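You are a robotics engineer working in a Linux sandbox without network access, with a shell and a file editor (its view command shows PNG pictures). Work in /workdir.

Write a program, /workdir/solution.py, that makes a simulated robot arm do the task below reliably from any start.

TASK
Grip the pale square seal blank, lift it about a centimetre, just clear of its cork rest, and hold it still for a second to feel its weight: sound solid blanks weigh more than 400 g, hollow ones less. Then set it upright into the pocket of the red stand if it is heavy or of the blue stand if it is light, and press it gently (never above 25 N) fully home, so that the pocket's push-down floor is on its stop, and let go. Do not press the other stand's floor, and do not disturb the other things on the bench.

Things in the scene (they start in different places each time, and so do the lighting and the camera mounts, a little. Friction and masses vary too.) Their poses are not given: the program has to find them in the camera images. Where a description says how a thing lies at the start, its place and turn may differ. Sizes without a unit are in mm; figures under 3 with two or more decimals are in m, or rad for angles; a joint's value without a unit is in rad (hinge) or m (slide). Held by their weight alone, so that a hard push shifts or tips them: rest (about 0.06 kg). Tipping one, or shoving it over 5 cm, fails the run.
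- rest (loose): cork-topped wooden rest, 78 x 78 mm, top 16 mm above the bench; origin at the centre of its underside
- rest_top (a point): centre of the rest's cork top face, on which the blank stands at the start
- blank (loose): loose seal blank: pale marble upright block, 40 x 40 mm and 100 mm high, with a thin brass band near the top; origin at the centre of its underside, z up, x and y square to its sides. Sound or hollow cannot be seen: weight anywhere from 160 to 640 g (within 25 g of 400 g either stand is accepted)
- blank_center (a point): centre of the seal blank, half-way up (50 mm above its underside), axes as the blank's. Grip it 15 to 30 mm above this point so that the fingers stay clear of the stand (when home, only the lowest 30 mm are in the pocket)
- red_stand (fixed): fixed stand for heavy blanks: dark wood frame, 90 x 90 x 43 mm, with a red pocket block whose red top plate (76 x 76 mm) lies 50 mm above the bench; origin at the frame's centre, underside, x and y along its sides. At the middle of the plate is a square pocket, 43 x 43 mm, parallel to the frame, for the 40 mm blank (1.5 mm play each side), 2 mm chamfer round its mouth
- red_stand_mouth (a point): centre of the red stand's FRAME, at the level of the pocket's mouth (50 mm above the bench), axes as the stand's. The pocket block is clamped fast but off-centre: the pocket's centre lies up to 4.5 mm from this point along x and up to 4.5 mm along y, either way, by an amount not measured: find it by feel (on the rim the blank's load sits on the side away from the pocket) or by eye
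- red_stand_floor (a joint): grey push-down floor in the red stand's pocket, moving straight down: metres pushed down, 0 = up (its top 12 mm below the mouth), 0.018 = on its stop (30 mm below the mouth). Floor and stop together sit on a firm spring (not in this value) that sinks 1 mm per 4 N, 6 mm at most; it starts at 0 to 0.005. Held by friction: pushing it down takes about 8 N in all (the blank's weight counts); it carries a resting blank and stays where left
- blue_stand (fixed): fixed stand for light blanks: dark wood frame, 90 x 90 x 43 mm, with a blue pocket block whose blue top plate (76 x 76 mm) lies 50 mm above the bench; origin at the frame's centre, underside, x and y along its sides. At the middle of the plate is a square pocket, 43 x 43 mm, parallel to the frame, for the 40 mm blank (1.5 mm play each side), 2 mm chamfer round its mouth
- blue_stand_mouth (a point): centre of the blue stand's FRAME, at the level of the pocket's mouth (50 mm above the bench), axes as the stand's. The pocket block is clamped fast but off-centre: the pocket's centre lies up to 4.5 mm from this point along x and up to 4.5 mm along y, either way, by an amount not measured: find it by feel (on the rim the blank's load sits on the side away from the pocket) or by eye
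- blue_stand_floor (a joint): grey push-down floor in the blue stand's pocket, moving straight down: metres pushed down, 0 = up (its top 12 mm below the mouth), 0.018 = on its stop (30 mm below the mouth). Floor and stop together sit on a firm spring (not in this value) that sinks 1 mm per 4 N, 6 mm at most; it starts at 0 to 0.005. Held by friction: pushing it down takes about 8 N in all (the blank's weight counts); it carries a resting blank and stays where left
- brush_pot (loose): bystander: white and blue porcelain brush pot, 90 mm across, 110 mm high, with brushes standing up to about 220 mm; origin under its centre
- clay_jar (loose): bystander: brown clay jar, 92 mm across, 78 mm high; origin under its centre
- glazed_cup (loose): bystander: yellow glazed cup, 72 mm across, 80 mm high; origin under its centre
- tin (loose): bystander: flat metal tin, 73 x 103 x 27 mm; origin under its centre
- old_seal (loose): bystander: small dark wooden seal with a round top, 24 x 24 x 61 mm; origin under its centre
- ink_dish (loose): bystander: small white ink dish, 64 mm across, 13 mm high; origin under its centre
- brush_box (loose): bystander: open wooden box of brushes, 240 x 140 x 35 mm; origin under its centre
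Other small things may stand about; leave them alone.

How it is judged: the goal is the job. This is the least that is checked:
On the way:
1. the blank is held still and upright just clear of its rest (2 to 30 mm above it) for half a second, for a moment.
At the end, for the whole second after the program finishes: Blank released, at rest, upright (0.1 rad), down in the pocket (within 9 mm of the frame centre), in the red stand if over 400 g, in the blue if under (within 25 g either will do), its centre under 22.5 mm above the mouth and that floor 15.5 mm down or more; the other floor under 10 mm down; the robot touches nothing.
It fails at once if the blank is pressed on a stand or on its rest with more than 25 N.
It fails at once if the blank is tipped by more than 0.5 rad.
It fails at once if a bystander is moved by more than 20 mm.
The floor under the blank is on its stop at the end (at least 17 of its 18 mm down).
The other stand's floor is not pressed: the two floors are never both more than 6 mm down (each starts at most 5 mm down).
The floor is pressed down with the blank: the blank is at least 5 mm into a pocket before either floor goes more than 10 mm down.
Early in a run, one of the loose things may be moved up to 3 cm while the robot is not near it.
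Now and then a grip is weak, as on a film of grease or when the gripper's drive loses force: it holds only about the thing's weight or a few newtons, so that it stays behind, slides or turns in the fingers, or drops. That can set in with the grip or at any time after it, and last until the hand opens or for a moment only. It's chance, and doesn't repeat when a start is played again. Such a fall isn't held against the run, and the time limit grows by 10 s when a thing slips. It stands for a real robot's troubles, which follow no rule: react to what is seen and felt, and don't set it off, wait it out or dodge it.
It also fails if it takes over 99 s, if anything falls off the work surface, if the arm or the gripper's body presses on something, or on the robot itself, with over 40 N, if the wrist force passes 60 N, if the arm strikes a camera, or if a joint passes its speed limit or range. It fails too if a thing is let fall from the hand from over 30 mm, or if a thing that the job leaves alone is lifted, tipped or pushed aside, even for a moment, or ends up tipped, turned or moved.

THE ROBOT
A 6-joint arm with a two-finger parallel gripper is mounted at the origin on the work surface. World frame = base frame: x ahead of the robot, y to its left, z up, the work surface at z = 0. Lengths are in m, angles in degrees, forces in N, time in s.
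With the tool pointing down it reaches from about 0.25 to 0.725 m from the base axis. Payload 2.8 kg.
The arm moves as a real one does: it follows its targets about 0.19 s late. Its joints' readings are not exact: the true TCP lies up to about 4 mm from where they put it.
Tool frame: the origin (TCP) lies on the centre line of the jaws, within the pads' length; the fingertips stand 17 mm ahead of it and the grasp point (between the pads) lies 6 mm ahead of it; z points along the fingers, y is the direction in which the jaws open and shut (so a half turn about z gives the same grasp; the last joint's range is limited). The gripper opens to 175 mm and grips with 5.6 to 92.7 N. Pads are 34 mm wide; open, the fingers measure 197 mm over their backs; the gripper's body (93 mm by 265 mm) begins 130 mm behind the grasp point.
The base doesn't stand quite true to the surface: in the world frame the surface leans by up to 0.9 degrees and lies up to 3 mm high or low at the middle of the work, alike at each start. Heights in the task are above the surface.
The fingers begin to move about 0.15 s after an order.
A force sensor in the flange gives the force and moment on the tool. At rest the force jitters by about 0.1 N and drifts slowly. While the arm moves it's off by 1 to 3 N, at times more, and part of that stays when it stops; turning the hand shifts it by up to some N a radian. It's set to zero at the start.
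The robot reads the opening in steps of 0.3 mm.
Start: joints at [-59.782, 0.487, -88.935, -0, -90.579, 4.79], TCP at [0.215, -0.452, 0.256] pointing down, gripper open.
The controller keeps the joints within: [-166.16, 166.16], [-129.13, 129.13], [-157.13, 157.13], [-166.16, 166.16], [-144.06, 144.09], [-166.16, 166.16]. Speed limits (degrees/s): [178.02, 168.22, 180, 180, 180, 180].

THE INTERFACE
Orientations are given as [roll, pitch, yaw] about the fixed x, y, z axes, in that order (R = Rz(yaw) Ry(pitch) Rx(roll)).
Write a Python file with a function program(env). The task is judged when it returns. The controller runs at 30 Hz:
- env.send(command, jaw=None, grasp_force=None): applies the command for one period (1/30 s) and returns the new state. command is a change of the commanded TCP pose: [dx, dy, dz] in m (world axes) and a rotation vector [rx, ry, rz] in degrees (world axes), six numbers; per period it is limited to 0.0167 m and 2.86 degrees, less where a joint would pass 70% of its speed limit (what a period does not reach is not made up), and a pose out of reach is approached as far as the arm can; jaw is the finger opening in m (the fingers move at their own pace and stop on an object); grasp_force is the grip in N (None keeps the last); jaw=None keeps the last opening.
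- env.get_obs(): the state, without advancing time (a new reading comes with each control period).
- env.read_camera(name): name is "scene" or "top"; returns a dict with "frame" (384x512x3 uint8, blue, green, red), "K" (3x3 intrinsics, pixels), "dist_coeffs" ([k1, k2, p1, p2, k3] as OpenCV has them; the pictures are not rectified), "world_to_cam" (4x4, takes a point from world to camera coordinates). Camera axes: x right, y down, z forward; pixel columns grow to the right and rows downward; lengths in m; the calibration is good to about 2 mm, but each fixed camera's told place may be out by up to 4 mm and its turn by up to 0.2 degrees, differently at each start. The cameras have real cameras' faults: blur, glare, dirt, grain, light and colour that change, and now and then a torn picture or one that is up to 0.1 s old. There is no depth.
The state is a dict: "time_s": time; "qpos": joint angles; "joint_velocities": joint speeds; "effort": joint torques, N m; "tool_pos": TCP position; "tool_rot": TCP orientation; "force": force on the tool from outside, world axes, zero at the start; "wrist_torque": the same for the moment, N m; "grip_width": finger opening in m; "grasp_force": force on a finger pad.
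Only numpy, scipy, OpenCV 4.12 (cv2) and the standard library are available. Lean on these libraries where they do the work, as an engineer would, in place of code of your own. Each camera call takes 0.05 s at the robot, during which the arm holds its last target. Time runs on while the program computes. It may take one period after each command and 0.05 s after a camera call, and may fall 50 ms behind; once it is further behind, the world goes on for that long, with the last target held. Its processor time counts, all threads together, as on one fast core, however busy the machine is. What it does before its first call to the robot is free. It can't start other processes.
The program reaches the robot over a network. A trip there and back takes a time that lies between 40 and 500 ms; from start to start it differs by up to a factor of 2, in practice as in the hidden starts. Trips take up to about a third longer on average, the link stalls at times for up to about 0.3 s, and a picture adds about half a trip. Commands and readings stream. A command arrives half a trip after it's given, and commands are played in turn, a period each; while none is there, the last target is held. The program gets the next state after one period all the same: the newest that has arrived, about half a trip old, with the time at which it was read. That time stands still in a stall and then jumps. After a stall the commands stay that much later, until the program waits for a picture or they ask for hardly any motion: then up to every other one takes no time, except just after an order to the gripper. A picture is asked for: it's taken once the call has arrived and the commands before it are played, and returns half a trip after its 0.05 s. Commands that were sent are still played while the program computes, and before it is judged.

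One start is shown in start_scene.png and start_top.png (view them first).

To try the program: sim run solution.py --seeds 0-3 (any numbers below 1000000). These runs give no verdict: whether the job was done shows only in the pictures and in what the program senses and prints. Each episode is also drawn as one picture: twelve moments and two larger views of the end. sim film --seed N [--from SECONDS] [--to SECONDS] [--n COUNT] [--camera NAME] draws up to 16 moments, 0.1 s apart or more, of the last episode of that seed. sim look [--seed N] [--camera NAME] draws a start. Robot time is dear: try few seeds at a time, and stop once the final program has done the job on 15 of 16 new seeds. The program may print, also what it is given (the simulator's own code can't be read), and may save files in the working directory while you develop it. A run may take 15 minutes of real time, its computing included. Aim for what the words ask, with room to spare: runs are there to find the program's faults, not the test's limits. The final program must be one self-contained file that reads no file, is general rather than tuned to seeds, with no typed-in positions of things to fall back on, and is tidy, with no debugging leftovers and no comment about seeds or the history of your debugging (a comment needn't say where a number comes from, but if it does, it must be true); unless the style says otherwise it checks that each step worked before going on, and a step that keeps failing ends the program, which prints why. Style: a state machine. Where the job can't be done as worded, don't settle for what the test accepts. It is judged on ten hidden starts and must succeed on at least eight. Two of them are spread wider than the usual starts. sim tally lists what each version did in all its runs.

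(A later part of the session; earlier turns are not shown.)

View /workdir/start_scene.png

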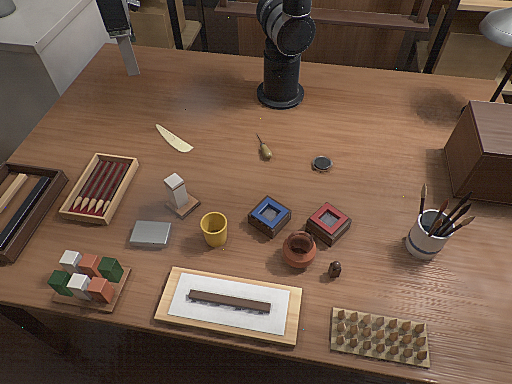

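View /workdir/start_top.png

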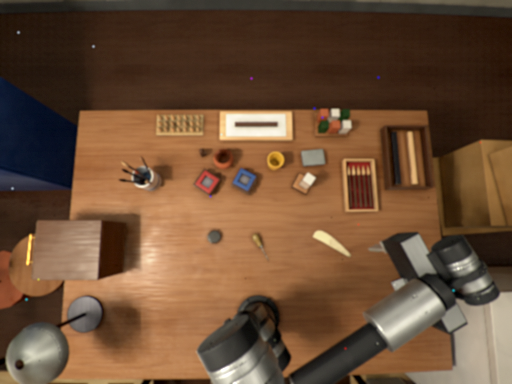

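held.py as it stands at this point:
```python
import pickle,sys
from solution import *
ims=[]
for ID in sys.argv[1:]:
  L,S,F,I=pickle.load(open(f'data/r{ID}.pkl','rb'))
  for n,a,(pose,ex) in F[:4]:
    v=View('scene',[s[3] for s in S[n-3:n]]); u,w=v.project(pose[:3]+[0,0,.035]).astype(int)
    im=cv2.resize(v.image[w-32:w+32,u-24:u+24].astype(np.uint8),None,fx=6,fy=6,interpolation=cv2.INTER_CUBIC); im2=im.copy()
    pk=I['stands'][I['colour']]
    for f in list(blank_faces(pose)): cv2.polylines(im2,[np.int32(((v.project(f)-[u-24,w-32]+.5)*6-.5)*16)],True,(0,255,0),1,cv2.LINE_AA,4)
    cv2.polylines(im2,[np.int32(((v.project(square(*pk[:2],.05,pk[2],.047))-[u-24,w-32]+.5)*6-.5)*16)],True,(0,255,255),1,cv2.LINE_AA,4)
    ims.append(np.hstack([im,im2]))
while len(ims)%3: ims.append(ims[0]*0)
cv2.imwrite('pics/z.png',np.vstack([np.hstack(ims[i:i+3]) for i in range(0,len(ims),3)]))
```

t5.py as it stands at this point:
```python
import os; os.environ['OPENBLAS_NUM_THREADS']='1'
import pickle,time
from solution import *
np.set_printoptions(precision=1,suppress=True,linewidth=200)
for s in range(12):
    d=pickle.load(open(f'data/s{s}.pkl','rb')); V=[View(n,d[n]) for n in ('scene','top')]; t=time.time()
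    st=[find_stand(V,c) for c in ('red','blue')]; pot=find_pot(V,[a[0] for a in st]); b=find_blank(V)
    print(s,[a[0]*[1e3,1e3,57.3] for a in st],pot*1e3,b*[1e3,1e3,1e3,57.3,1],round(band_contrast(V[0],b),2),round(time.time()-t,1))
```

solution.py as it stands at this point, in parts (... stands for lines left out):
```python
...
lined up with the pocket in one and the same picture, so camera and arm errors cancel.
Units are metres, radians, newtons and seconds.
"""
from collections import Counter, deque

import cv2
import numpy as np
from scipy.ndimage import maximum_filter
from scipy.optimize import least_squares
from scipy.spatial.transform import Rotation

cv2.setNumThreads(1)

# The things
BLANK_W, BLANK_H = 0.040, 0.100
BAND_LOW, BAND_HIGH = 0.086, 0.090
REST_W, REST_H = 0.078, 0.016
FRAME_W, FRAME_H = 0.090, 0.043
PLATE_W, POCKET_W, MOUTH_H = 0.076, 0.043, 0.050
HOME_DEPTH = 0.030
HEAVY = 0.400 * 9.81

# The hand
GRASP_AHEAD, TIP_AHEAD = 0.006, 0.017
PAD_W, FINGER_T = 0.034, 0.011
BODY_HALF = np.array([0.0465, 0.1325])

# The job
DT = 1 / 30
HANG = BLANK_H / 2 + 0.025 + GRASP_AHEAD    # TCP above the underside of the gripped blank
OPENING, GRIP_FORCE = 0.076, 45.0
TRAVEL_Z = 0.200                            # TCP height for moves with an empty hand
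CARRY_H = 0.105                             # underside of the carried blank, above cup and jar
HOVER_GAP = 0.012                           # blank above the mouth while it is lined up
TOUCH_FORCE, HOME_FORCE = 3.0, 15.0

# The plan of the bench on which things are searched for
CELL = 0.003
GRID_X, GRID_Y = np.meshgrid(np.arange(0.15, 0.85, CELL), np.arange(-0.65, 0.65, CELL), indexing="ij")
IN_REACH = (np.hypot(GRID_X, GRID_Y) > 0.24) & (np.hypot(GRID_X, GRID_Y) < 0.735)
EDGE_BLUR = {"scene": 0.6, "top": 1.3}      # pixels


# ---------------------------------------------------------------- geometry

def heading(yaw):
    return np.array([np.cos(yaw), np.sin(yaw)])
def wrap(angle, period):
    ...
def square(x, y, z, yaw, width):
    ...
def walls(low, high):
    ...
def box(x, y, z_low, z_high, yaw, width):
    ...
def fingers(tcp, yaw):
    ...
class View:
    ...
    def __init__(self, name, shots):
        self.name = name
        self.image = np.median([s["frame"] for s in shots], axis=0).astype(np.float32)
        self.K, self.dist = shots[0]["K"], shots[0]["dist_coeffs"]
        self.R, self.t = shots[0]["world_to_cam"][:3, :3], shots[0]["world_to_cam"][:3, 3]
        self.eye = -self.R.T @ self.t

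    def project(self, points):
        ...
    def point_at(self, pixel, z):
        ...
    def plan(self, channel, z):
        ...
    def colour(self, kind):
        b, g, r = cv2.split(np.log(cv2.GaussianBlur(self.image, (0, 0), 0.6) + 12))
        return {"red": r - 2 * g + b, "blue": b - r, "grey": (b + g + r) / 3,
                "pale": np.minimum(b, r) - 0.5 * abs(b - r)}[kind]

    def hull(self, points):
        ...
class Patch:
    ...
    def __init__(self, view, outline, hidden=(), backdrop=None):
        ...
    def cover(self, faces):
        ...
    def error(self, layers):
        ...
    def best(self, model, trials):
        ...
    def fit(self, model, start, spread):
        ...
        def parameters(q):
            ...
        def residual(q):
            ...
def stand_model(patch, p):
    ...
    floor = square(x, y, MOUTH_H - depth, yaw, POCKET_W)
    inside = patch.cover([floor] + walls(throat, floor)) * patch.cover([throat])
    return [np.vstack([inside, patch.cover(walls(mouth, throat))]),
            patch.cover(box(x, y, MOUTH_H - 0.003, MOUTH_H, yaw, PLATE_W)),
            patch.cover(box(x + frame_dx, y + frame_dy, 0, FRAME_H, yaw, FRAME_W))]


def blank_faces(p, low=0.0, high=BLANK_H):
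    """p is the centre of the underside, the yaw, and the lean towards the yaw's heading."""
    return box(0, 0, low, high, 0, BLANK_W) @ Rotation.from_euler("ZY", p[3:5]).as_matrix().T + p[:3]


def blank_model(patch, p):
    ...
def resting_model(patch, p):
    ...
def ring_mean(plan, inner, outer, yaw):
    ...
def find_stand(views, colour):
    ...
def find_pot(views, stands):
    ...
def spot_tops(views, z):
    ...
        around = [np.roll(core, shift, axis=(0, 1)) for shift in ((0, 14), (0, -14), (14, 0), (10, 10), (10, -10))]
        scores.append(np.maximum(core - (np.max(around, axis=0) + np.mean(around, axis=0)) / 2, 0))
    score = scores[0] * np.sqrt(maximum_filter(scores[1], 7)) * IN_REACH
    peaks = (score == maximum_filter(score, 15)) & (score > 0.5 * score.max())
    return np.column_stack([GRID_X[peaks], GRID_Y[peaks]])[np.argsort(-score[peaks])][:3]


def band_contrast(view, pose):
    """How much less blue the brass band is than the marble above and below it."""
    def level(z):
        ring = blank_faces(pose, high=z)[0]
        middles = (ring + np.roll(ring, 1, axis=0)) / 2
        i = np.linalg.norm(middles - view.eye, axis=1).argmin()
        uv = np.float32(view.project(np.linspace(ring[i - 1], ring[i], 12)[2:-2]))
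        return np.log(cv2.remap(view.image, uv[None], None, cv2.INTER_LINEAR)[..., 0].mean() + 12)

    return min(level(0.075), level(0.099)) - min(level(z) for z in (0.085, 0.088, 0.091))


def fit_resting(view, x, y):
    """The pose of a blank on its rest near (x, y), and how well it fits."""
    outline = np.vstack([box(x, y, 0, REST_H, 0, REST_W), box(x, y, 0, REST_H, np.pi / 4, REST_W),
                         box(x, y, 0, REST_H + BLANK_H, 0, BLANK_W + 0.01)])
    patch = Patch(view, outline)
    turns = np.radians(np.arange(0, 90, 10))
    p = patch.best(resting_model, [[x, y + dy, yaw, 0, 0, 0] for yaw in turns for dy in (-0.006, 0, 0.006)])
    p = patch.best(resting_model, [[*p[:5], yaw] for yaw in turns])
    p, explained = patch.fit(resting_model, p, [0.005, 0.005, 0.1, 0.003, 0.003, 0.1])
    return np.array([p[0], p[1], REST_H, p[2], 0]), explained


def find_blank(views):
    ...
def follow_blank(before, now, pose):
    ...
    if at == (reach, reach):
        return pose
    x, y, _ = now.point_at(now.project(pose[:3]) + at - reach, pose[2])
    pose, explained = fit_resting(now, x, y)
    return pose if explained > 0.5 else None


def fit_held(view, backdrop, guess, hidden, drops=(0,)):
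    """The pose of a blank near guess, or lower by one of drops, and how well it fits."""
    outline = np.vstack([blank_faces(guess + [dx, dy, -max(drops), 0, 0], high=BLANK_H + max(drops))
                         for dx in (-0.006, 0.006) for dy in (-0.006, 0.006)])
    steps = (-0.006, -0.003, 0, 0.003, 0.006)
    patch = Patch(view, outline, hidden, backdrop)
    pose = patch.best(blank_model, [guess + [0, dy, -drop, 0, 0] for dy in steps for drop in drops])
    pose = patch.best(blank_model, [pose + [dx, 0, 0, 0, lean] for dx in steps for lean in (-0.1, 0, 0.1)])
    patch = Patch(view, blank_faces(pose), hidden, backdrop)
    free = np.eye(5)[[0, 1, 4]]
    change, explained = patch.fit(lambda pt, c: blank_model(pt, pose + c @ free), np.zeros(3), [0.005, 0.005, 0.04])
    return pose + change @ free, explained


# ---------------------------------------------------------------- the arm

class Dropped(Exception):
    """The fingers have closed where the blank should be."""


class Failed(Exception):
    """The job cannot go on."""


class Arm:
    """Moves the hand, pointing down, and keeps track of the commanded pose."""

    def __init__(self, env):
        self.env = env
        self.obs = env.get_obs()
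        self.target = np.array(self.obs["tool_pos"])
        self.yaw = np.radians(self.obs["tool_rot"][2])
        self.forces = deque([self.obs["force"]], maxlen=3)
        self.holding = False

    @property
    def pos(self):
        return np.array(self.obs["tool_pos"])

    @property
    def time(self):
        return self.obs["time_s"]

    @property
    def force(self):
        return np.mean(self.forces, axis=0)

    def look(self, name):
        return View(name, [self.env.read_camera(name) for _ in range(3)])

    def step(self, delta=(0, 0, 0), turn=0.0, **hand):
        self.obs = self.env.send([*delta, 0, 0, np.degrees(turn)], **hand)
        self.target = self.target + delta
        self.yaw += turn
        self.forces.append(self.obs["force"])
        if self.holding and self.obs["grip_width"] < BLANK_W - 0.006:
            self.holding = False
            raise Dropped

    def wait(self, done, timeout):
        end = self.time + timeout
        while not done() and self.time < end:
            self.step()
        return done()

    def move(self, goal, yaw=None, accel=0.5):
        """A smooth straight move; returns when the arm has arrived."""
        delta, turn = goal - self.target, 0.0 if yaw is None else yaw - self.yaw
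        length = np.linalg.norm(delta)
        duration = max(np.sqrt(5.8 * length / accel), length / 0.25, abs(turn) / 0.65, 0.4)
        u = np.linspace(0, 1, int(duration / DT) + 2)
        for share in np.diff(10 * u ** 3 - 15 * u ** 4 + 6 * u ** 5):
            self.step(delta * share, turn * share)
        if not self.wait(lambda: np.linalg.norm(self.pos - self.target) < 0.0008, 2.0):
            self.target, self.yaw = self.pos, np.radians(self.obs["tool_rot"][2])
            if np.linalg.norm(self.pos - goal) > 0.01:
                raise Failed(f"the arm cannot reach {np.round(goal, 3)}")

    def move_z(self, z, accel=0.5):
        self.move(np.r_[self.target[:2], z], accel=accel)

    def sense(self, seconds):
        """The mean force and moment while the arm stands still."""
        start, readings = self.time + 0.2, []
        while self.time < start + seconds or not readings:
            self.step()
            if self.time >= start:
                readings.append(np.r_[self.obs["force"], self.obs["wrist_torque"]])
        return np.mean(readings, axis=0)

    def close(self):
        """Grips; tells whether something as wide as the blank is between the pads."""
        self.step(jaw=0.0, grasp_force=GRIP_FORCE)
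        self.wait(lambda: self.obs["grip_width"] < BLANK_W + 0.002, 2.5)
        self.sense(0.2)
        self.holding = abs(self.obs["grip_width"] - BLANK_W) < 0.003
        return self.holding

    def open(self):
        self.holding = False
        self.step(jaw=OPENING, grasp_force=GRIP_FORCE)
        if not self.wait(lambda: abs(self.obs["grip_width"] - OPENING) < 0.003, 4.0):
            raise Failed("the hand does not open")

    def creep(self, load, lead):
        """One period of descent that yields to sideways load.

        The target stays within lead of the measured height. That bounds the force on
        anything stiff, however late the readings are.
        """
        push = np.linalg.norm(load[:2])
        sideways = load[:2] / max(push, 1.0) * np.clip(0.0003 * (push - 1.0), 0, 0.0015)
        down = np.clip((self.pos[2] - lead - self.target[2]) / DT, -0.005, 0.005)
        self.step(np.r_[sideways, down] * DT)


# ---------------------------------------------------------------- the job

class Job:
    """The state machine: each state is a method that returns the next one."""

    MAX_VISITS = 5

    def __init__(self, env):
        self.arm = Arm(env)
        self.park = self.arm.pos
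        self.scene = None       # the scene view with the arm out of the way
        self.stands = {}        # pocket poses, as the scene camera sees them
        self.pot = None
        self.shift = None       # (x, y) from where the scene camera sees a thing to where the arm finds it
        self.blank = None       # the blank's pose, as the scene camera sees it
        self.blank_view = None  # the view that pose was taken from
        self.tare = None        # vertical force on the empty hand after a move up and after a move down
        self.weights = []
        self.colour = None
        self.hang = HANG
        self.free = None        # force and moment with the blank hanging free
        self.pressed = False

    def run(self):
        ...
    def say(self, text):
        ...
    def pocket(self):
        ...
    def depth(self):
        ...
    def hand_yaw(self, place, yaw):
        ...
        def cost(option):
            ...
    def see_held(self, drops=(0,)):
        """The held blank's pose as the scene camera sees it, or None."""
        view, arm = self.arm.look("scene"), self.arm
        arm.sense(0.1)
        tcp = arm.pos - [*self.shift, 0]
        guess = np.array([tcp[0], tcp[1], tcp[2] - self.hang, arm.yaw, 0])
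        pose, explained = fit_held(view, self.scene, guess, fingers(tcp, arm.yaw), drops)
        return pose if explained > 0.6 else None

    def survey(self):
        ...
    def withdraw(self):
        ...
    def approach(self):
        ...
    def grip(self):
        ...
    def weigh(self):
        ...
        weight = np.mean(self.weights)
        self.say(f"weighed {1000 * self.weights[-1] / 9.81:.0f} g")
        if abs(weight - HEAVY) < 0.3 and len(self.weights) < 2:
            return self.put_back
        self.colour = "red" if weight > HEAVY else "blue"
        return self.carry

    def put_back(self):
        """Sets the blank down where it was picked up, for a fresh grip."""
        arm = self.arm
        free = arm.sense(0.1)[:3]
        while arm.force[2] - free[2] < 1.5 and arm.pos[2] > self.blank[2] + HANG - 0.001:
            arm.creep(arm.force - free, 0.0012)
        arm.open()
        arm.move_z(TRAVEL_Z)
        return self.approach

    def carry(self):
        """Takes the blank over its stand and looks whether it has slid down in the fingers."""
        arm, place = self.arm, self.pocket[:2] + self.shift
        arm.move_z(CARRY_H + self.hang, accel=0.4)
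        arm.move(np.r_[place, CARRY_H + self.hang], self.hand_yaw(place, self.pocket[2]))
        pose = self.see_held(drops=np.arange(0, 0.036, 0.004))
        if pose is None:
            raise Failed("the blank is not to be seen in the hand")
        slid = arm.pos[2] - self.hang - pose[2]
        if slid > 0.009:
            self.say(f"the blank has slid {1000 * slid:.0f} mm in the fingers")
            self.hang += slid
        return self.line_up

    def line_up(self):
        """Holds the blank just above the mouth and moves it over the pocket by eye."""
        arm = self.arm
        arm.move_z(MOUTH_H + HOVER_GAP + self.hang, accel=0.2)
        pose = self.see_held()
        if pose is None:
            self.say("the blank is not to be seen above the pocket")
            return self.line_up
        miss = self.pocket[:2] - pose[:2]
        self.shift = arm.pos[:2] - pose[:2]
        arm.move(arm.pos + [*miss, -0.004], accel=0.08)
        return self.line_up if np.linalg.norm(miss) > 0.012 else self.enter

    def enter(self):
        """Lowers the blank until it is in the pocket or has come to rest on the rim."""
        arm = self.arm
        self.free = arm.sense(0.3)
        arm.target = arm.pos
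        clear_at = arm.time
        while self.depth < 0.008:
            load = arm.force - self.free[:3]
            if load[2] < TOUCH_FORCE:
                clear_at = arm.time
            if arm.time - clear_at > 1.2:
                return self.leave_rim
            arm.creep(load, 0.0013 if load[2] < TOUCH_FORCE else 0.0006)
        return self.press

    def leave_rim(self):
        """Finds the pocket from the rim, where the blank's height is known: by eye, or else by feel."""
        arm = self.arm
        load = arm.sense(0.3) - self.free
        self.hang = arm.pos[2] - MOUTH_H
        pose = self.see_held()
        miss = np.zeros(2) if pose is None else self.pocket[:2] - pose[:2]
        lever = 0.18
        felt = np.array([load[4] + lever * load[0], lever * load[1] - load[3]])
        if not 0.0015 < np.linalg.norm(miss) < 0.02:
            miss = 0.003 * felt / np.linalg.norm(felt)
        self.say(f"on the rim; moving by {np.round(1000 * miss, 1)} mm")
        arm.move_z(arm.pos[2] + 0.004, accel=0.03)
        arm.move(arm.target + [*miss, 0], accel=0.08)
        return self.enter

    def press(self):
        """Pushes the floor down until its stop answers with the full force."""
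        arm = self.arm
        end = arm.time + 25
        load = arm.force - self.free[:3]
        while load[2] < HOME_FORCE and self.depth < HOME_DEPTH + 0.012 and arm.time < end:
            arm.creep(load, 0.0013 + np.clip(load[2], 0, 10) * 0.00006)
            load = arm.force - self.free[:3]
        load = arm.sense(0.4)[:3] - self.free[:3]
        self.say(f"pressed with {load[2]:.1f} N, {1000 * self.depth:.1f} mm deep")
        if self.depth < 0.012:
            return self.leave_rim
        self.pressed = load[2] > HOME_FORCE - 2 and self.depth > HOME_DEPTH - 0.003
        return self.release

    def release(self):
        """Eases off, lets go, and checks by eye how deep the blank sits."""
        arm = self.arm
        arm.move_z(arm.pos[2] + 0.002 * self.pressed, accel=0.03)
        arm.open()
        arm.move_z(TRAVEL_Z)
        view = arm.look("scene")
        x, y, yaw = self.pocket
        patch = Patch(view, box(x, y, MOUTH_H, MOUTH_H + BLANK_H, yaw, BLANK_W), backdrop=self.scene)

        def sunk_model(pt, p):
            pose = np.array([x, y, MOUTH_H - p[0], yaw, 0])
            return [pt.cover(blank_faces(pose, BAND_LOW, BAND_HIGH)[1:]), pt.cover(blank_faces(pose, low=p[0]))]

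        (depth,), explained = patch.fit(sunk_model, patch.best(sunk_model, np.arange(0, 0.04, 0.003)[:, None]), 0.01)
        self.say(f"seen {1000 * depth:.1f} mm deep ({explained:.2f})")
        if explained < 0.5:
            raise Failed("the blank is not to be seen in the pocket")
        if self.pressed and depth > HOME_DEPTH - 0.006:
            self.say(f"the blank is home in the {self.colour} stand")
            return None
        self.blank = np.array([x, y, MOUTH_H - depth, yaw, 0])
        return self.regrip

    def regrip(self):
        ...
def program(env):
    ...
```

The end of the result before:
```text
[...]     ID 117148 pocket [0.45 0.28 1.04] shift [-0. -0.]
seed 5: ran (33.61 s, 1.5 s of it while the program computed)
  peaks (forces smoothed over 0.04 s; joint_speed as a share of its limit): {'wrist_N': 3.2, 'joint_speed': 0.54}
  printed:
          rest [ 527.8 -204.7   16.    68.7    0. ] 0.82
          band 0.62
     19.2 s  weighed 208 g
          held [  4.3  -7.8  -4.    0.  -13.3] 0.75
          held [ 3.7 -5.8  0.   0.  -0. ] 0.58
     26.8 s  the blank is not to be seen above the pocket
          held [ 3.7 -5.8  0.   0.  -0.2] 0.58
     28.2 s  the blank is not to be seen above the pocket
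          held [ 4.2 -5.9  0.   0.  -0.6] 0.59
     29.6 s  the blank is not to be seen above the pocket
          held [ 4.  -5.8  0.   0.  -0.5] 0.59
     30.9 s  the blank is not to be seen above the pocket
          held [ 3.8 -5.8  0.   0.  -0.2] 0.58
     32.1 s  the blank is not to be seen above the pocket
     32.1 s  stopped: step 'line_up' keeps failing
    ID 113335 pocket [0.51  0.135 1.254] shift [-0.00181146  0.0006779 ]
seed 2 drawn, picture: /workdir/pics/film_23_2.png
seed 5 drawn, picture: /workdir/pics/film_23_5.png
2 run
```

```bash
cd /workdir; cat > t8.py <<'E'
import pickle
from solution import *
np.set_printoptions(precision=2,suppress=True,linewidth=200)
L,S,F,I=pickle.load(open('data/c2.pkl','rb'))
pk=I['stands']['red']; Rm=np.array([heading(pk[2]-np.pi/2),heading(pk[2])]); C=np.array([.44416,.27759])
for n,a,(pose,ex) in F:
    l=L[S[n-1][2]+3]
    print('true',Rm@(l['tool_pos'][:2]-C)*1e3,'z',l['tool_pos'][2]*1e3-128.95,'| vis',Rm@(pose[:2]-pk[:2])*1e3,pose[2]*1e3-50,np.degrees(pose[4]))
E
python3 t8.py; python3 held.py 117148 113335
```

View /workdir/pics/z.png

```text
true [5.92 1.45] z 57.32971770068471 | vis [ 2.75 -1.04] 55.28264427222261 0.1117174306615489
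true [5.94 1.48] z 14.335580537237064 | vis [ 3.78 -0.29] 12.285580537237038 -0.7176013261863814
true [ 0.05 -0.09] z 14.034575366641747 | vis [-2.79 -2.21] 11.983187118830472 -0.15372348623653678
true [8.35 0.2 ] z 0.000525158280964888 | vis [ 6.52 -1.32] -0.0020320572378622614 0.06103541284535535
```

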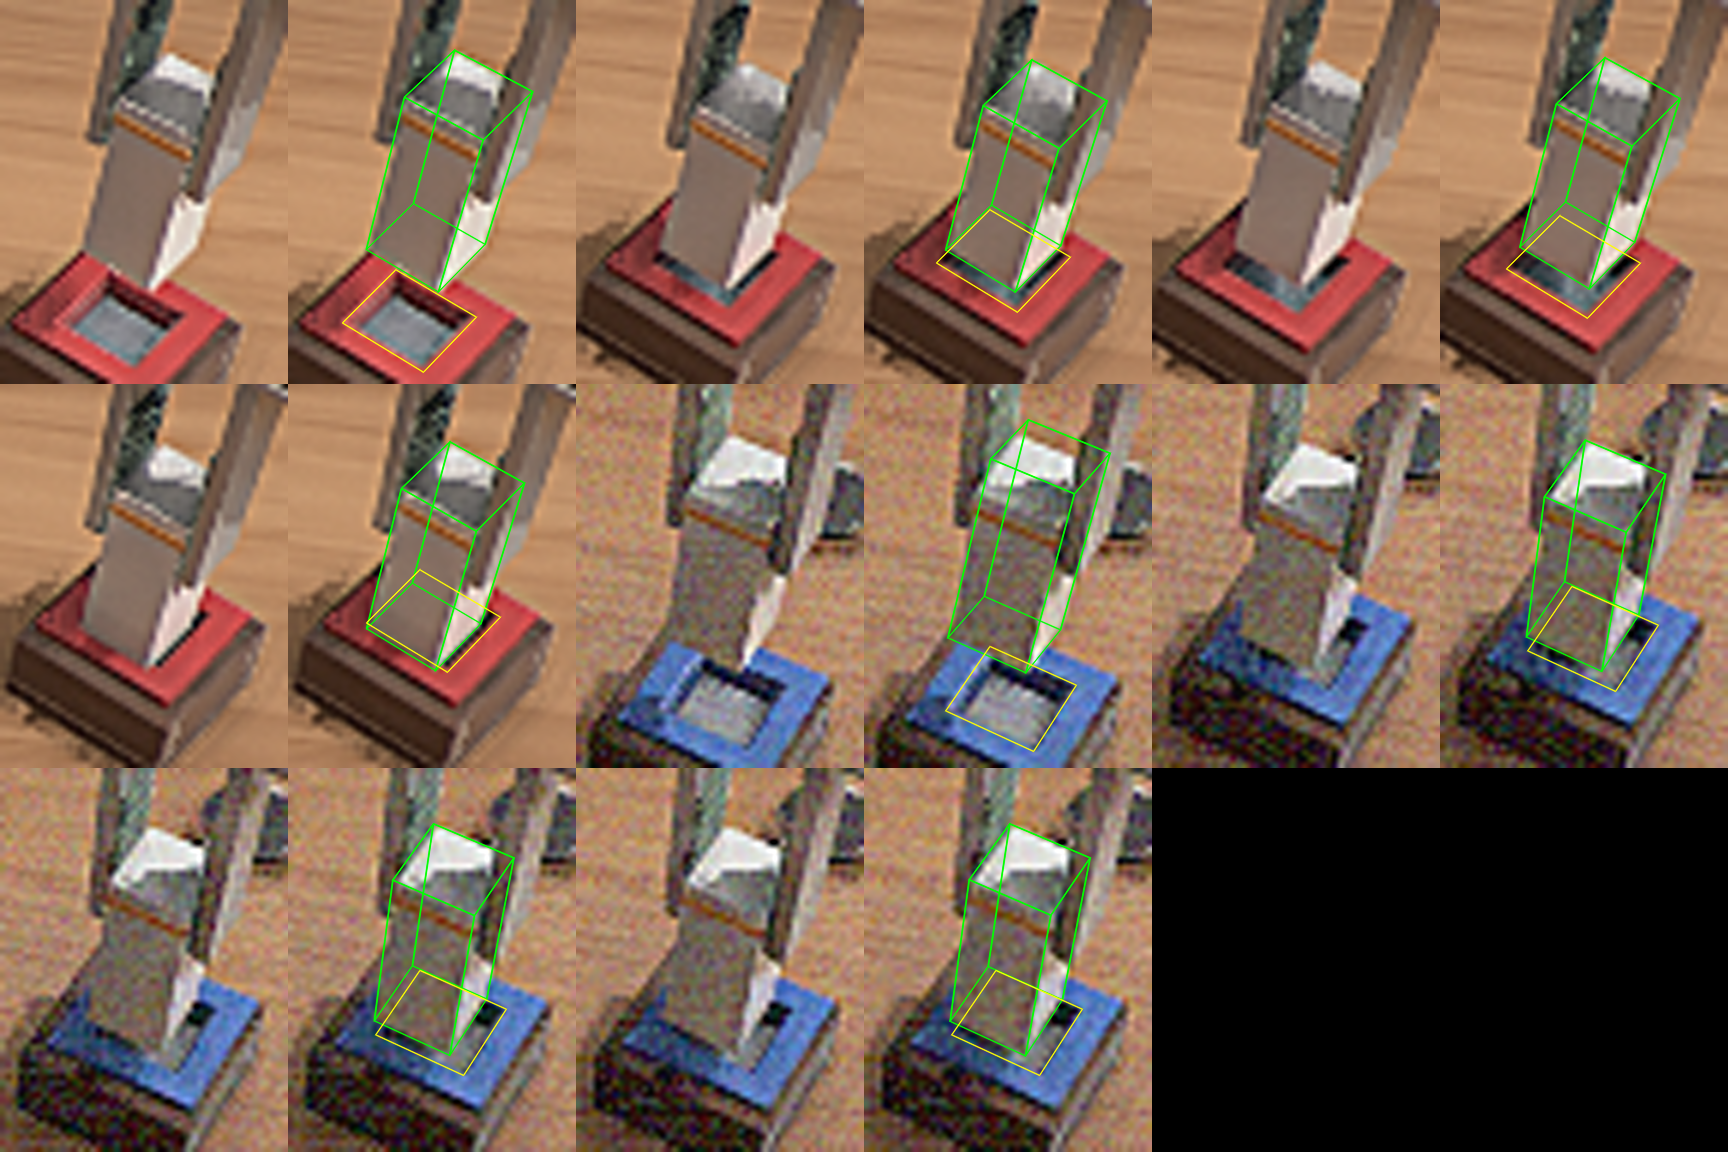

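```bash
cd /workdir; cat > t9.py <<'E'
import os; os.environ['OPENBLAS_NUM_THREADS']='1'
import pickle, solution
from solution import *
np.set_printoptions(precision=1,suppress=True,linewidth=200)
EDGE_BLUR['scene']=1.0
def V(sh):
    v=View('scene',sh); v.image=cv2.GaussianBlur(np.mean([s['frame'] for s in sh],0).astype(np.float32),(0,0),.75); return v
def lay(pt,pose,z0,zb,zt,w):
    R=Rotation.from_euler("ZY", pose[3:5]).as_matrix()
    f=lambda a,b:box(0,0,a,b,0,w)@R.T+pose[:3]
    c=pt.cover(f(z0,zt)); g=c[1:]*pt.ground[2]*.5
    return [pt.cover(f(zb-.002,zb+.002)[1:]),c],g
def err(self,layers,extra=None):
    basis, free = [], 1.0
    for layer in layers:
        basis.append(layer * free); free = free * np.clip(1 - layer.sum(axis=0), 0, 1)
    basis = np.vstack(basis + [basis[1][1:]*self.ground[2],self.ground * free])
    weighted = basis * self.weight; pixels = self.pixels - self.pixels.mean(axis=0)
    return pixels - basis.T @ np.linalg.solve(weighted @ basis.T + 0.02 * np.eye(len(basis)), weighted @ pixels)
A=[]
sets=[pickle.load(open(f'data/s{s}.pkl','rb')) for s in range(12)]
poses=[]
EDGE_BLUR['scene']=.6
for d in sets: poses.append(find_blank([View(n,d[n]) for n in ('scene','top')]))
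EDGE_BLUR['scene']=1.0
Patch.error=err
for d,b in zip(sets,poses):
    v=V(d['scene']); pt=Patch(v,blank_faces(b))
    def m(pt,p): return lay(pt,np.array([p[0],p[1],REST_H,p[2],0]),p[3],p[4],.1,p[5])[0]+[pt.cover([square(b[0],b[1],REST_H,b[3],.09)])]
    p,e=pt.fit(m,[b[0]+.001,b[1],b[3],0.001,.088,.04],[.003,.003,.1,.004,.003,.002])
    r=np.r_[(p[:2]-b[:2])*1e3,np.degrees(p[2]-b[3]),p[3:]*1e3]; A.append(r); print(r,round(e,2))
print(np.median(A,0))
L,S,F,I=pickle.load(open('data/c2.pkl','rb')); pk=I['stands']['red']; C=np.array([.44416,.27759]); bd=V([s[3] for s in S[:3]])
for n,a,(pose,ex) in F:
    l=L[S[n-1][2]+3]; true=np.r_[pk[:2]+l['tool_pos'][:2]-C,l['tool_pos'][2]-.12895+.05,pose[3],0]
    v=V([s[3] for s in S[n-3:n]]); pt=Patch(v,blank_faces(true),a[1],bd)
    def m(pt,p): return lay(pt,true+[0,p[0],0,0,0],p[1],p[2],p[3],p[4])[0]
    p,e=pt.fit(m,[0,0.002,.088,.1,.04],[.003,.004,.003,.003,.002]); print('held',p*1e3,e)
E
python3 t9.py
```

```text
[-0.   0.3 -0.3  1.7 87.4 39.2] 0.94
[ -0.1  -0.1   0.1 -24.5  88.7  39.5] 0.84
[ 0.5  0.6 -0.1 -3.2 88.6 38.8] 0.86
[ 1.1 -0.3  0.4  2.9 90.  40.5] 0.91
[ 0.3  0.5 -0.   9.9 89.  39.7] 0.91
[  0.1   0.4  -0.6 -13.4  88.6  39.8] 0.9
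[ 0.4  0.1 -0.1  6.2 89.7 39.6] 0.91
[ 0.8  0.5  0.6  2.8 89.  39.9] 0.96
[  0.1   0.7  -0.4 -26.1  89.1  39.8] 0.87
[-0.   1.  -0.8  2.3 89.5 40.5] 0.83
[  0.4   0.4  -0.1 -10.8  89.3  39.6] 0.85
[  0.4  -0.   -0.1 -30.6  89.9  39.2] 0.96
[ 0.3  0.4 -0.1 -0.8 89.1 39.7]
held [ -1.    1.5  88.9 100.4  38.7] 0.8868188129994906
held [ -0.5   1.9  89.8 102.5  39.4] 0.8799344569604834
held [ -0.5   2.2  89.4 100.2  39. ] 0.8453658330150977
held [ -0.6   4.   89.9 100.   39.3] 0.8256877918763954
```

```bash
cd /workdir; python3 - <<'E'
s=open('solution.py').read()
def rep(a,b,n=1):
    global s
    assert s.count(a)>=1,a
    s=s.replace(a,b)
def between(a,b,new):
    global s
    i=s.index(a); j=s.index(b,i); s=s[:i]+new+s[j:]
rep("BAND_LOW, BAND_HIGH = 0.086, 0.090\n","BAND_LOW, BAND_HIGH = 0.0875, 0.0915\nBEVEL = 0.002                               # the blank's sides are seen to end this far above its underside\n")
rep("HEAVY = 0.400 * 9.81\n","HEAVY = 0.400 * 9.81\nBENCH_SLOPE = np.array([-0.011, -0.0063])   # of the bench in the robot's frame, measured by touch\n")
rep("BODY_HALF = np.array([0.0465, 0.1325])\n","BODY_HALF = np.array([0.0465, 0.1325])\nSENSOR_LEVER = 0.35                         # from the force sensor to the held blank's underside\n")
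rep('{"scene": 0.6, "top": 1.3}      # pixels','{"scene": 0.95, "top": 1.5}     # pixels')
rep('''        self.image = np.median([s["frame"] for s in shots], axis=0).astype(np.float32)
''','''        median = np.median([s["frame"] for s in shots], axis=0).astype(np.float32)
        self.image = cv2.GaussianBlur(median, (0, 0), 0.7)
''')
rep("np.log(cv2.GaussianBlur(self.image, (0, 0), 0.6) + 12)","np.log(self.image + 12)")
rep("def blank_faces(p, low=0.0,","def blank_faces(p, low=BEVEL,")
between("def band_contrast","def fit_resting",'''def band_contrast(view, pose):
    """How much less blue the brass band is than the marble above and below it, on the clearer side."""
    def level(z, side):
        ring = blank_faces(pose, high=z)[0]
        uv = np.float32(view.project(np.linspace(ring[side - 1], ring[side], 12)[3:-3]))
        return np.log(cv2.remap(view.image, uv[None], None, cv2.INTER_LINEAR)[..., 0].mean() + 12)

    sides = np.linalg.norm(blank_faces(pose)[1:].mean(axis=1) - view.eye, axis=1).argsort()[:2]
    return max((level(0.077, k) + level(0.102, k)) / 2 - level((BAND_LOW + BAND_HIGH) / 2, k) for k in sides)


''')
between("def fit_held","# ---------------------------------------------------------------- the arm",'''def fit_held(view, backdrop, guess, hidden, drops=(0,)):
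    """The pose of a blank near guess, or lower by one of drops, and how well it fits."""
    hidden = hidden + [square(*guess[:2], guess[2] + BLANK_H, guess[3], BLANK_W - 0.012)]
    outline = np.vstack([blank_faces(guess + [dx, dy, -max(drops), 0, 0], high=BLANK_H + max(drops))
                         for dx in (-0.006, 0.006) for dy in (-0.006, 0.006)])
    steps = np.arange(-0.009, 0.01, 0.003)
    patch = Patch(view, outline, hidden, backdrop)
    pose = patch.best(blank_model, [guess + [0, dy, -drop, 0, 0] for dy in steps for drop in drops])
    pose = patch.best(blank_model, [pose + [dx, dy / 3, 0, 0, 0] for dx in steps for dy in steps[2:-2]])
    patch = Patch(view, blank_faces(pose), hidden, backdrop)
    free = np.eye(5)[[0, 1, 4]]
    change, explained = patch.fit(lambda pt, c: blank_model(pt, pose + c @ free), np.zeros(3), [0.005, 0.005, LEAN_SPREAD])
    return pose + change @ free, explained


LEAN_SPREAD=0.003
''')
open('solution.py','w').write(s)
E
python3 t5.py
cat > t10.py <<'E'
import os; os.environ['OPENBLAS_NUM_THREADS']='1'
import pickle,solution
from solution import *
np.set_printoptions(precision=1,suppress=True,linewidth=200)
for f,C,zr in (('c2',np.array([.44416,.27759]),.12895),('c5',None,None),('r108709',None,None),('r069412',None,None)):
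    L,S,F,I=pickle.load(open(f'data/{f}.pkl','rb')); VS=[View('scene',[s[3] for s in S[:3]]),View('top',[s[3] for s in S[3:6]])]
    pk=find_stand(VS,I['colour'])[0]
    for n,a,(pose,ex) in F:
        l=L[min(S[n-1][2]+3,len(L)-1)]; g=a[0].copy()
        if zr: g[2]=l['tool_pos'][2]-zr+.05
        v=View('scene',[s[3] for s in S[n-3:n]]); out=[]
        for sp in (1e-4,.003,.04):
            solution.LEAN_SPREAD=sp
            p,e=fit_held(v,VS[0],g,a[1])
            out.append(np.r_[(p[:2]-pk[:2]-l['tool_pos'][:2]+(C if zr else pk[:2]))*1e3,np.degrees(p[4])])
        print(f,*out,round(e,2),round(band_contrast(v,p),2))
E
python3 t10.py
```

```text
0 [array([559.3, 211. ,  15.4]), array([449.6,  91. ,  55.7])] [588. 502.] [ 485.3 -269.3   16.    76.6    0. ] 0.6 3.4
1 [array([ 616.4, -280.4,   83.9]), array([629.2, -45.9,   2.8])] [612. 490.] [456.1 112.2  16.   10.    0. ] 0.78 2.7
2 [array([451.1, 278.7,  59.5]), array([ 489.1, -216.6,   66.1])] [639. 511.] [477.8 -85.9  16.   88.7   0. ] 0.68 2.8
3 [array([ 647.8, -195. ,   66.6]), array([596. ,   7.4,   1.1])] [624. 478.] [543.7 250.   16.   -5.5   0. ] 0.66 3.6
4 [array([499.1, 317.1,  67.8]), array([ 504.7, -155.8,   -1.4])] [558. 481.] [671.4 -10.4  16.   -2.2   0. ] 0.56 3.7
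5 [array([573.7,  -4.1,  59.3]), array([510.5, 134.9,  71.8])] [645. 499.] [ 528.1 -204.3   16.    68.4    0. ] 0.68 3.5
6 [array([560.4,   7.4,  78.1]), array([548.6, 359. ,  24.1])] [579. 508.] [ 549.6 -167.8   16.    64.     0. ] 0.64 3.9
7 [array([542.1, 340.1,  22. ]), array([493.8,  44.8,  74.6])] [579. 478.] [ 444.4 -261.8   16.     9.6    0. ] 0.54 3.5
8 [array([ 512.3, -193.6,   81.4]), array([511.1, 174.6,  73.4])] [588. 430.] [497.5 -59.1  16.    5.6   0. ] 0.87 3.6
9 [array([554.1, 298.6,  28.8]), array([ 451.1, -101.1,   60.8])] [618. 487.] [ 545.5 -217.7   16.    28.4    0. ] 0.82 3.2
10 [array([614.8, 171.8,  23.1]), array([ 607.6, -117. ,   78.7])] [582. 460.] [ 419.1 -133.4   16.    44.2    0. ] 0.72 3.3
11 [array([ 484.7, -326.6,   63.8]), array([575.3, 149.4,   0.8])] [627. 469.] [467.1 -93.   16.   67.    0. ] 0.74 3.1
c2 [-0.2 -1.  -0. ] [-0.2 -1.  -0. ] [ 0.1 -1.1 -0.2] 0.97 0.56
c2 [-0.3 -0.5  0. ] [-0.2 -0.5 -0.1] [ 0.4 -0.8 -0.6] 0.93 0.54
c2 [-0.4 -0.6 -0. ] [-0.4 -0.6 -0. ] [-0.4 -0.6  0. ] 0.9 0.54
c2 [-2.6 -0.   0. ] [-2.6 -0.   0. ] [-2.8  0.   0. ] 0.93 0.43
c5 [ 6.6 -6.   0. ] [ 6.7 -6.  -0. ] [ 6.9 -6.1 -0.3] 0.93 0.63
c5 [ 7.2 -6.4 -0. ] [ 7.2 -6.4 -0. ] [ 7.6 -6.5 -0.3] 0.81 0.55
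c5 [ 7.1 -6.3  0. ] [ 7.1 -6.4 -0. ] [ 7.9 -6.5 -0.6] 0.82 0.61
c5 [ 7.1 -6.3 -0. ] [ 7.2 -6.4 -0.1] [ 8.1 -6.5 -0.7] 0.82 0.65
c5 [ 7.  -6.3 -0. ] [ 7.1 -6.4 -0.1] [ 8.1 -6.5 -0.8] 0.81 0.55
c5 [ 7.  -6.3  0. ] [ 7.  -6.3  0. ] [ 7.  -6.3  0. ] 0.81 0.63
r108709 [ 0.   0.4 -0. ] [ 0.3  0.4 -0.2] [ 0.7  0.5 -0.5] 0.94 0.71
r108709 [-0.2  0.3 -0. ] [ 0.   0.4 -0.2] [ 0.3  0.4 -0.4] 0.93 0.62
r069412 [ 6.1 -0.   0. ] [ 5.4 -0.2  0.4] [ 2.5 -0.9  2.5] 0.98 0.74
r069412 [5.2 0.6 0. ] [4.4 0.4 0.6] [ 1.  -0.4  2.8] 0.83 0.74
```

```bash
cd /workdir; cat > ed.py <<'E'
class Ed:
    def __init__(s,f='solution.py'): s.f=f; s.s=open(f).read()
    def rep(s,a,b):
        assert s.s.count(a)==1,(s.s.count(a),a); s.s=s.s.replace(a,b)
    def between(s,a,b,new):
        i=s.s.index(a); j=s.s.index(b,i); s.s=s.s[:i]+new+s.s[j:]
    def save(s): open(s.f,'w').write(s.s)
E
python3 - <<'E'
from ed import Ed
e=Ed()
e.rep("LEAN_SPREAD=0.003","LEAN_SPREAD=0.015")
e.rep("from scipy.ndimage import maximum_filter","from scipy.ndimage import gaussian_filter, maximum_filter")
e.rep("0.076, 45.0","0.076, 60.0")
e.rep('''        if not self.wait(lambda: np.linalg.norm(self.pos - self.target) < 0.0008, 2.0):
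            self.target, self.yaw = self.pos, np.radians(self.obs["tool_rot"][2])
            if np.linalg.norm(self.pos - goal) > 0.01:
                raise Failed(f"the arm cannot reach {np.round(goal, 3)}")
''','''        self.wait(lambda: np.linalg.norm(self.pos - self.target) < 0.001, 1.5)
        if np.linalg.norm(self.pos - self.target) > 0.01:
            raise Failed(f"the arm cannot reach {np.round(goal, 3)}")
''')
e.rep('''        """Grips; tells whether something as wide as the blank is between the pads."""
        self.step(jaw=0.0, grasp_force=GRIP_FORCE)
''','''        """Grips slowly, so as not to rock the blank; tells whether it is between the pads."""
        for jaw in np.arange(0.062, 0.034, -0.025 * DT):
            self.step(jaw=jaw, grasp_force=GRIP_FORCE)
        self.step(jaw=0.0)
''')
e.rep('''# ---------------------------------------------------------------- the arm
''','''def likeliest_pocket(seen, touches):
    """Where to try next for the pocket's centre, in its own axes.

    seen is where the camera puts it. touches lists the places at which the blank met the rim,
    each with the point of its underside that bore the load, which lies away from the pocket.
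    """
    step, play = 0.00025, (POCKET_W - BLANK_W) / 2
    centres = seen + np.moveaxis(np.mgrid[-48:49, -48:49], 0, -1) * step
    chance = (1 + (np.linalg.norm(centres - seen, axis=2) / 0.003) ** 2) ** -2.5
    for place, load_point in touches:
        offset = place - centres
        shortfall = np.maximum(BLANK_W / 2 - np.sign(offset) * load_point, 0)
        fits = (0.1 + np.exp(-0.5 * (shortfall / 0.014) ** 2)) * (abs(offset) > play - step)
        chance *= 0.01 + fits.max(axis=2)
    chance = gaussian_filter(chance, 0.0009 / step)
    return centres[np.unravel_index(chance.argmax(), chance.shape)]


# ---------------------------------------------------------------- the arm
''')
e.rep("    MAX_VISITS = 5\n","    MAX_VISITS = 8\n")
e.rep("        self.pressed = False\n","        self.touches = []       # where the blank has met the rim, and where it bore the load\n        self.pressed = False\n")
e.rep("        return pose if explained > 0.6 else None\n","        return pose if explained > 0.5 and band_contrast(view, pose) > 0.15 else None\n")
e.between("    def put_back","    def release",'''    def put_back(self):
        """Lowers the blank until its rest bears it, for a fresh grip."""
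        arm = self.arm
        while arm.force[2] < self.tare[1] - 0.5 and arm.pos[2] > self.blank[2] + HANG - 0.001:
            arm.creep(np.zeros(3), 0.001)
        arm.open()
        return self.grip

    def carry(self):
        """Takes the blank over its stand and looks whether it has slid down in the fingers."""
        arm, place = self.arm, self.pocket[:2] + self.shift
        arm.move_z(CARRY_H + self.hang, accel=0.4)
        self.hang += BENCH_SLOPE @ (place - arm.target[:2])
        arm.move(np.r_[place, CARRY_H + self.hang], self.hand_yaw(place, self.pocket[2]))
        pose = self.see_held(drops=np.arange(0, 0.036, 0.004))
        if pose is None:
            raise Failed("the blank is not to be seen in the hand")
        slid = arm.pos[2] - self.hang - pose[2]
        if slid > 0.009:
            self.say(f"the blank has slid {1000 * slid:.0f} mm in the fingers")
            self.hang += slid
        return self.line_up

    def line_up(self):
        """Holds the blank just above the mouth and moves it over the pocket by eye."""
        arm = self.arm
        arm.move_z(MOUTH_H + HOVER_GAP + self.hang, accel=0.2)
        pose = self.see_held()
        if pose is None:
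            self.say("the blank is not to be seen above the pocket")
            return self.line_up
        miss = self.pocket[:2] - pose[:2]
        self.shift = arm.pos[:2] - pose[:2]
        self.touches = []
        arm.move(np.r_[arm.pos[:2] + miss, arm.target[2] - 0.004], accel=0.08)
        return self.line_up if np.linalg.norm(miss) > 0.012 else self.enter

    def enter(self):
        """Lowers the blank until it is in the pocket or has come to rest on the rim."""
        arm = self.arm
        self.free = arm.sense(0.3)
        clear_at = arm.time
        while self.depth < 0.008:
            load = arm.force - self.free[:3]
            if load[2] < TOUCH_FORCE:
                clear_at = arm.time
            if arm.time - clear_at > 0.5:
                return self.leave_rim
            arm.creep(load, 0.0014 if load[2] < TOUCH_FORCE else 0.0007)
        return self.press

    def leave_rim(self):
        """Finds the pocket by eye and by feel from the rim, where the blank's height is known."""
        arm = self.arm
        fx, fy, fz, mx, my, _ = arm.sense(0.4) - self.free
        load_point = np.array([-my - SENSOR_LEVER * fx, mx - SENSOR_LEVER * fy]) / max(fz, TOUCH_FORCE)
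        axes = np.array([heading(arm.yaw), heading(arm.yaw + np.pi / 2)])
        self.touches.append((axes @ arm.pos[:2], axes @ load_point))
        self.hang = arm.pos[2] + 0.0004 - MOUTH_H
        pose = self.see_held()
        if pose is not None:
            self.shift = arm.pos[:2] - pose[:2]
        place = likeliest_pocket(axes @ (self.pocket[:2] + self.shift), self.touches) @ axes
        self.say(f"on the rim; moving by {np.round(1000 * (place - arm.pos[:2]), 1)} mm")
        arm.move_z(arm.pos[2] + 0.0045, accel=0.05)
        arm.move(np.r_[place, arm.target[2]], accel=0.08)
        return self.enter

    def press(self):
        """Pushes the floor down until its stop answers with the full force."""
        arm = self.arm
        end = arm.time + 25
        load = arm.force - self.free[:3]
        while load[2] < HOME_FORCE and self.depth < HOME_DEPTH + 0.012 and arm.time < end:
            arm.creep(load, 0.0014 + np.clip(load[2], 0, 10) * 0.00005)
            load = arm.force - self.free[:3]
        load = arm.sense(0.4)[:3] - self.free[:3]
        self.say(f"pressed with {load[2]:.1f} N, {1000 * self.depth:.1f} mm deep")
        if self.depth < 0.012:
            return self.leave_rim
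        self.pressed = load[2] > HOME_FORCE - 2 and self.depth > HOME_DEPTH - 0.003
        return self.release

''')
e.rep("arm.move_z(arm.pos[2] + 0.002 * self.pressed, accel=0.03)","arm.move_z(arm.pos[2] + 0.004, accel=0.03)")
e.save()
E
cat > calib.txt <<'E'

def _press(self):
    arm=self.arm; np.set_printoptions(precision=2,suppress=True)
    Rm=np.array([heading(arm.yaw),heading(arm.yaw+np.pi/2)])
    z0=MOUTH_H+self.hang; arm.move_z(z0-.008); c=arm.target[:2].copy(); vis=c.copy()
    for ax in Rm:
        e=[]
        for s in (1,-1):
            f0=arm.sense(.1)
            while abs((arm.obs['wrist_torque']-f0[3:])[:2]).max()<.25 and abs((arm.pos[:2]-c)@ax)<.006:
                g=s*((arm.target-arm.pos)[:2]@ax)
                arm.step(np.r_[s*ax*DT*.003*(g<.0012),0])
            e.append((arm.pos[:2]-c)@ax); arm.move(np.r_[arm.pos[:2]-s*ax*.001,z0-.008],accel=.05)
        print('walls',np.array(e)*1e3); c=c+ax*np.mean(e); arm.move(np.r_[c,z0-.008],accel=.05)
    print('true - tried',(c-vis)*1e3)
    for h in (.006,.0135,.021):
        arm.move_z(z0+h,accel=.1); self.see_held()
    arm.move(np.r_[c+Rm[1]*.005,z0+.005],accel=.1); f0=arm.sense(.2)
    while arm.force[2]-f0[2]<2.5: arm.creep(np.zeros(3),.0013)
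    l=arm.sense(.3)-f0; zr=arm.pos[2]; print('rim z err',(zr-z0)*1e3,l)
    self.hang=zr-MOUTH_H; self.see_held(); arm.move_z(zr+.005,accel=.05); self.see_held()
    self.free=(c,zr)
_press.__name__='press'
Job.press=_press
E
cat solution.py calib.txt harness.txt > dev.py; sim run dev.py --seeds 4,5,6,10 | grep -v rest; cp data/r069412.pkl data/c4.pkl;  cp data/r113335.pkl data/c5.pkl; cp data/r076133.pkl data/c6.pkl; cp data/r096849.pkl data/c10.pkl
```

```text
seed 4: stopped at 99.01 s: out of time (99.01 s, 3.11 s of it while the program computed)
  peaks (forces smoothed over 0.04 s; joint_speed as a share of its limit): {'wrist_N': 7.95, 'joint_speed': 0.27}
  printed:
          band 0.56
     22.0 s  weighed 221 g
          held [-1.1 -4.4  0.   0.  -0.8] 0.97
          band 0.71
          held [-1.2 -3.9  0.   0.  -1.2] 0.94
          band 0.79
          held [13.2  4.3  0.   0.  -5.7] 0.82
          band 0.76
     39.3 s  on the rim; moving by [-13.5  -4.2] mm
          held [-10.7  -1.9   0.    0.    0.1] 0.93
          band 0.77
     47.6 s  on the rim; moving by [10.2  2.4] mm
    walls [ 0.88 -2.13]
    ID 069412 pocket [ 0.5  -0.16 -0.03] shift [-0.  0.]
seed 5: stopped at 99.01 s: out of time (99.01 s, 1.57 s of it while the program computed)
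  peaks (forces smoothed over 0.04 s; joint_speed as a share of its limit): {'wrist_N': 7.5, 'joint_speed': 0.54}
  printed:
          band 0.75
     19.8 s  weighed 192 g
          held [-0.2 -5.8 -8.   0.  -0.5] 0.93
          band 0.72
          held [ 7.4 -6.   0.   0.  -0.8] 0.8
          band 0.64
    walls [ 0.12 -0.57]
    ID 113335 pocket [0.51 0.14 1.25] shift [-0.01  0.01]
seed 6: ran (61.79 s, 1.27 s of it while the program computed)
  peaks (forces smoothed over 0.04 s; joint_speed as a share of its limit): {'wrist_N': 6.67, 'joint_speed': 0.46}
  printed:
          band 0.64
     20.1 s  weighed 536 g
          held [ 1.8 -5.5 -4.   0.  -0.4] 0.91
          band 0.38
          held [ 3.7 -5.2  0.   0.   0.2] 0.92
          band 0.36
    walls [ 0.44 -2.77]
    walls [ 1.01 -1.98]
    true - tried [-1.24 -0.23]
          held [0.3 0.1 0.  0.  0.1] 0.91
          band 0.35
          held [ 0.4 -0.2  0.   0.   0.2] 0.93
          band 0.39
          held [ 1.4 -0.2  0.   0.  -0.2] 0.94
          band 0.37
    rim z err 0.8582454136060735 [-1.5   0.9   9.98  0.46  0.29  0.03]
          held [-8.5 -0.8  0.   0.  -1.5] 0.81
          band -0.02
          held [-0.9 -0.4  0.   0.   0.3] 0.85
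          band 0.33
    ID 076133 pocket [0.56 0.01 1.36] shift [-0.01  0.  ]
seed 10: ran (82.73 s, 1.62 s of it while the program computed)
  peaks (forces smoothed over 0.04 s; joint_speed as a share of its limit): {'wrist_N': 7.77, 'joint_speed': 0.26}
  printed:
          band 0.73
     20.9 s  weighed 649 g
          held [ 0.5 -4.2 -8.   0.  -0.9] 0.97
          band 0.52
          held [ 3.4 -5.   0.   0.   0.6] 0.76
          band 0.47
          held [-4.3  0.7  0.   0.  -0.2] 0.85
          band 0.42
     35.7 s  on the rim; moving by [ 4.3 -1.1] mm
          held [-0.3 -0.1  0.   0.   0.3] 0.77
          band 0.47
     43.9 s  on the rim; moving by [-1.8 -0.8] mm
    walls [ 0.96 -1.88]
    walls [ 1.51 -1.25]
    true - tried [-0.48 -0.06]
          held [ 1.9 -0.3  0.   0.  -0.9] 0.83
          band 0.46
          held [ 2.2 -0.1  0.   0.  -1.1] 0.81
          band 0.43
          held [ 2.8 -0.2  0.   0.  -0.8] 0.84
          band 0.49
    rim z err -0.36019830779798756 [-1.8   1.17 11.1   0.46  0.8   0.  ]
          held [-1.2 -0.1  0.   0.   1.2] 0.81
          band 0.43
          held [ 0.8 -0.1  0.   0.  -0.3] 0.82
          band 0.41
    ID 096849 pocket [0.61 0.17 0.4 ] shift [-0.  0.]
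seed 4 drawn, picture: /workdir/pics/film_27_4.png
seed 5 drawn, picture: /workdir/pics/film_27_5.png
seed 6 drawn, picture: /workdir/pics/film_27_6.png
seed 10 drawn, picture: /workdir/pics/film_27_10.png
4 run
```

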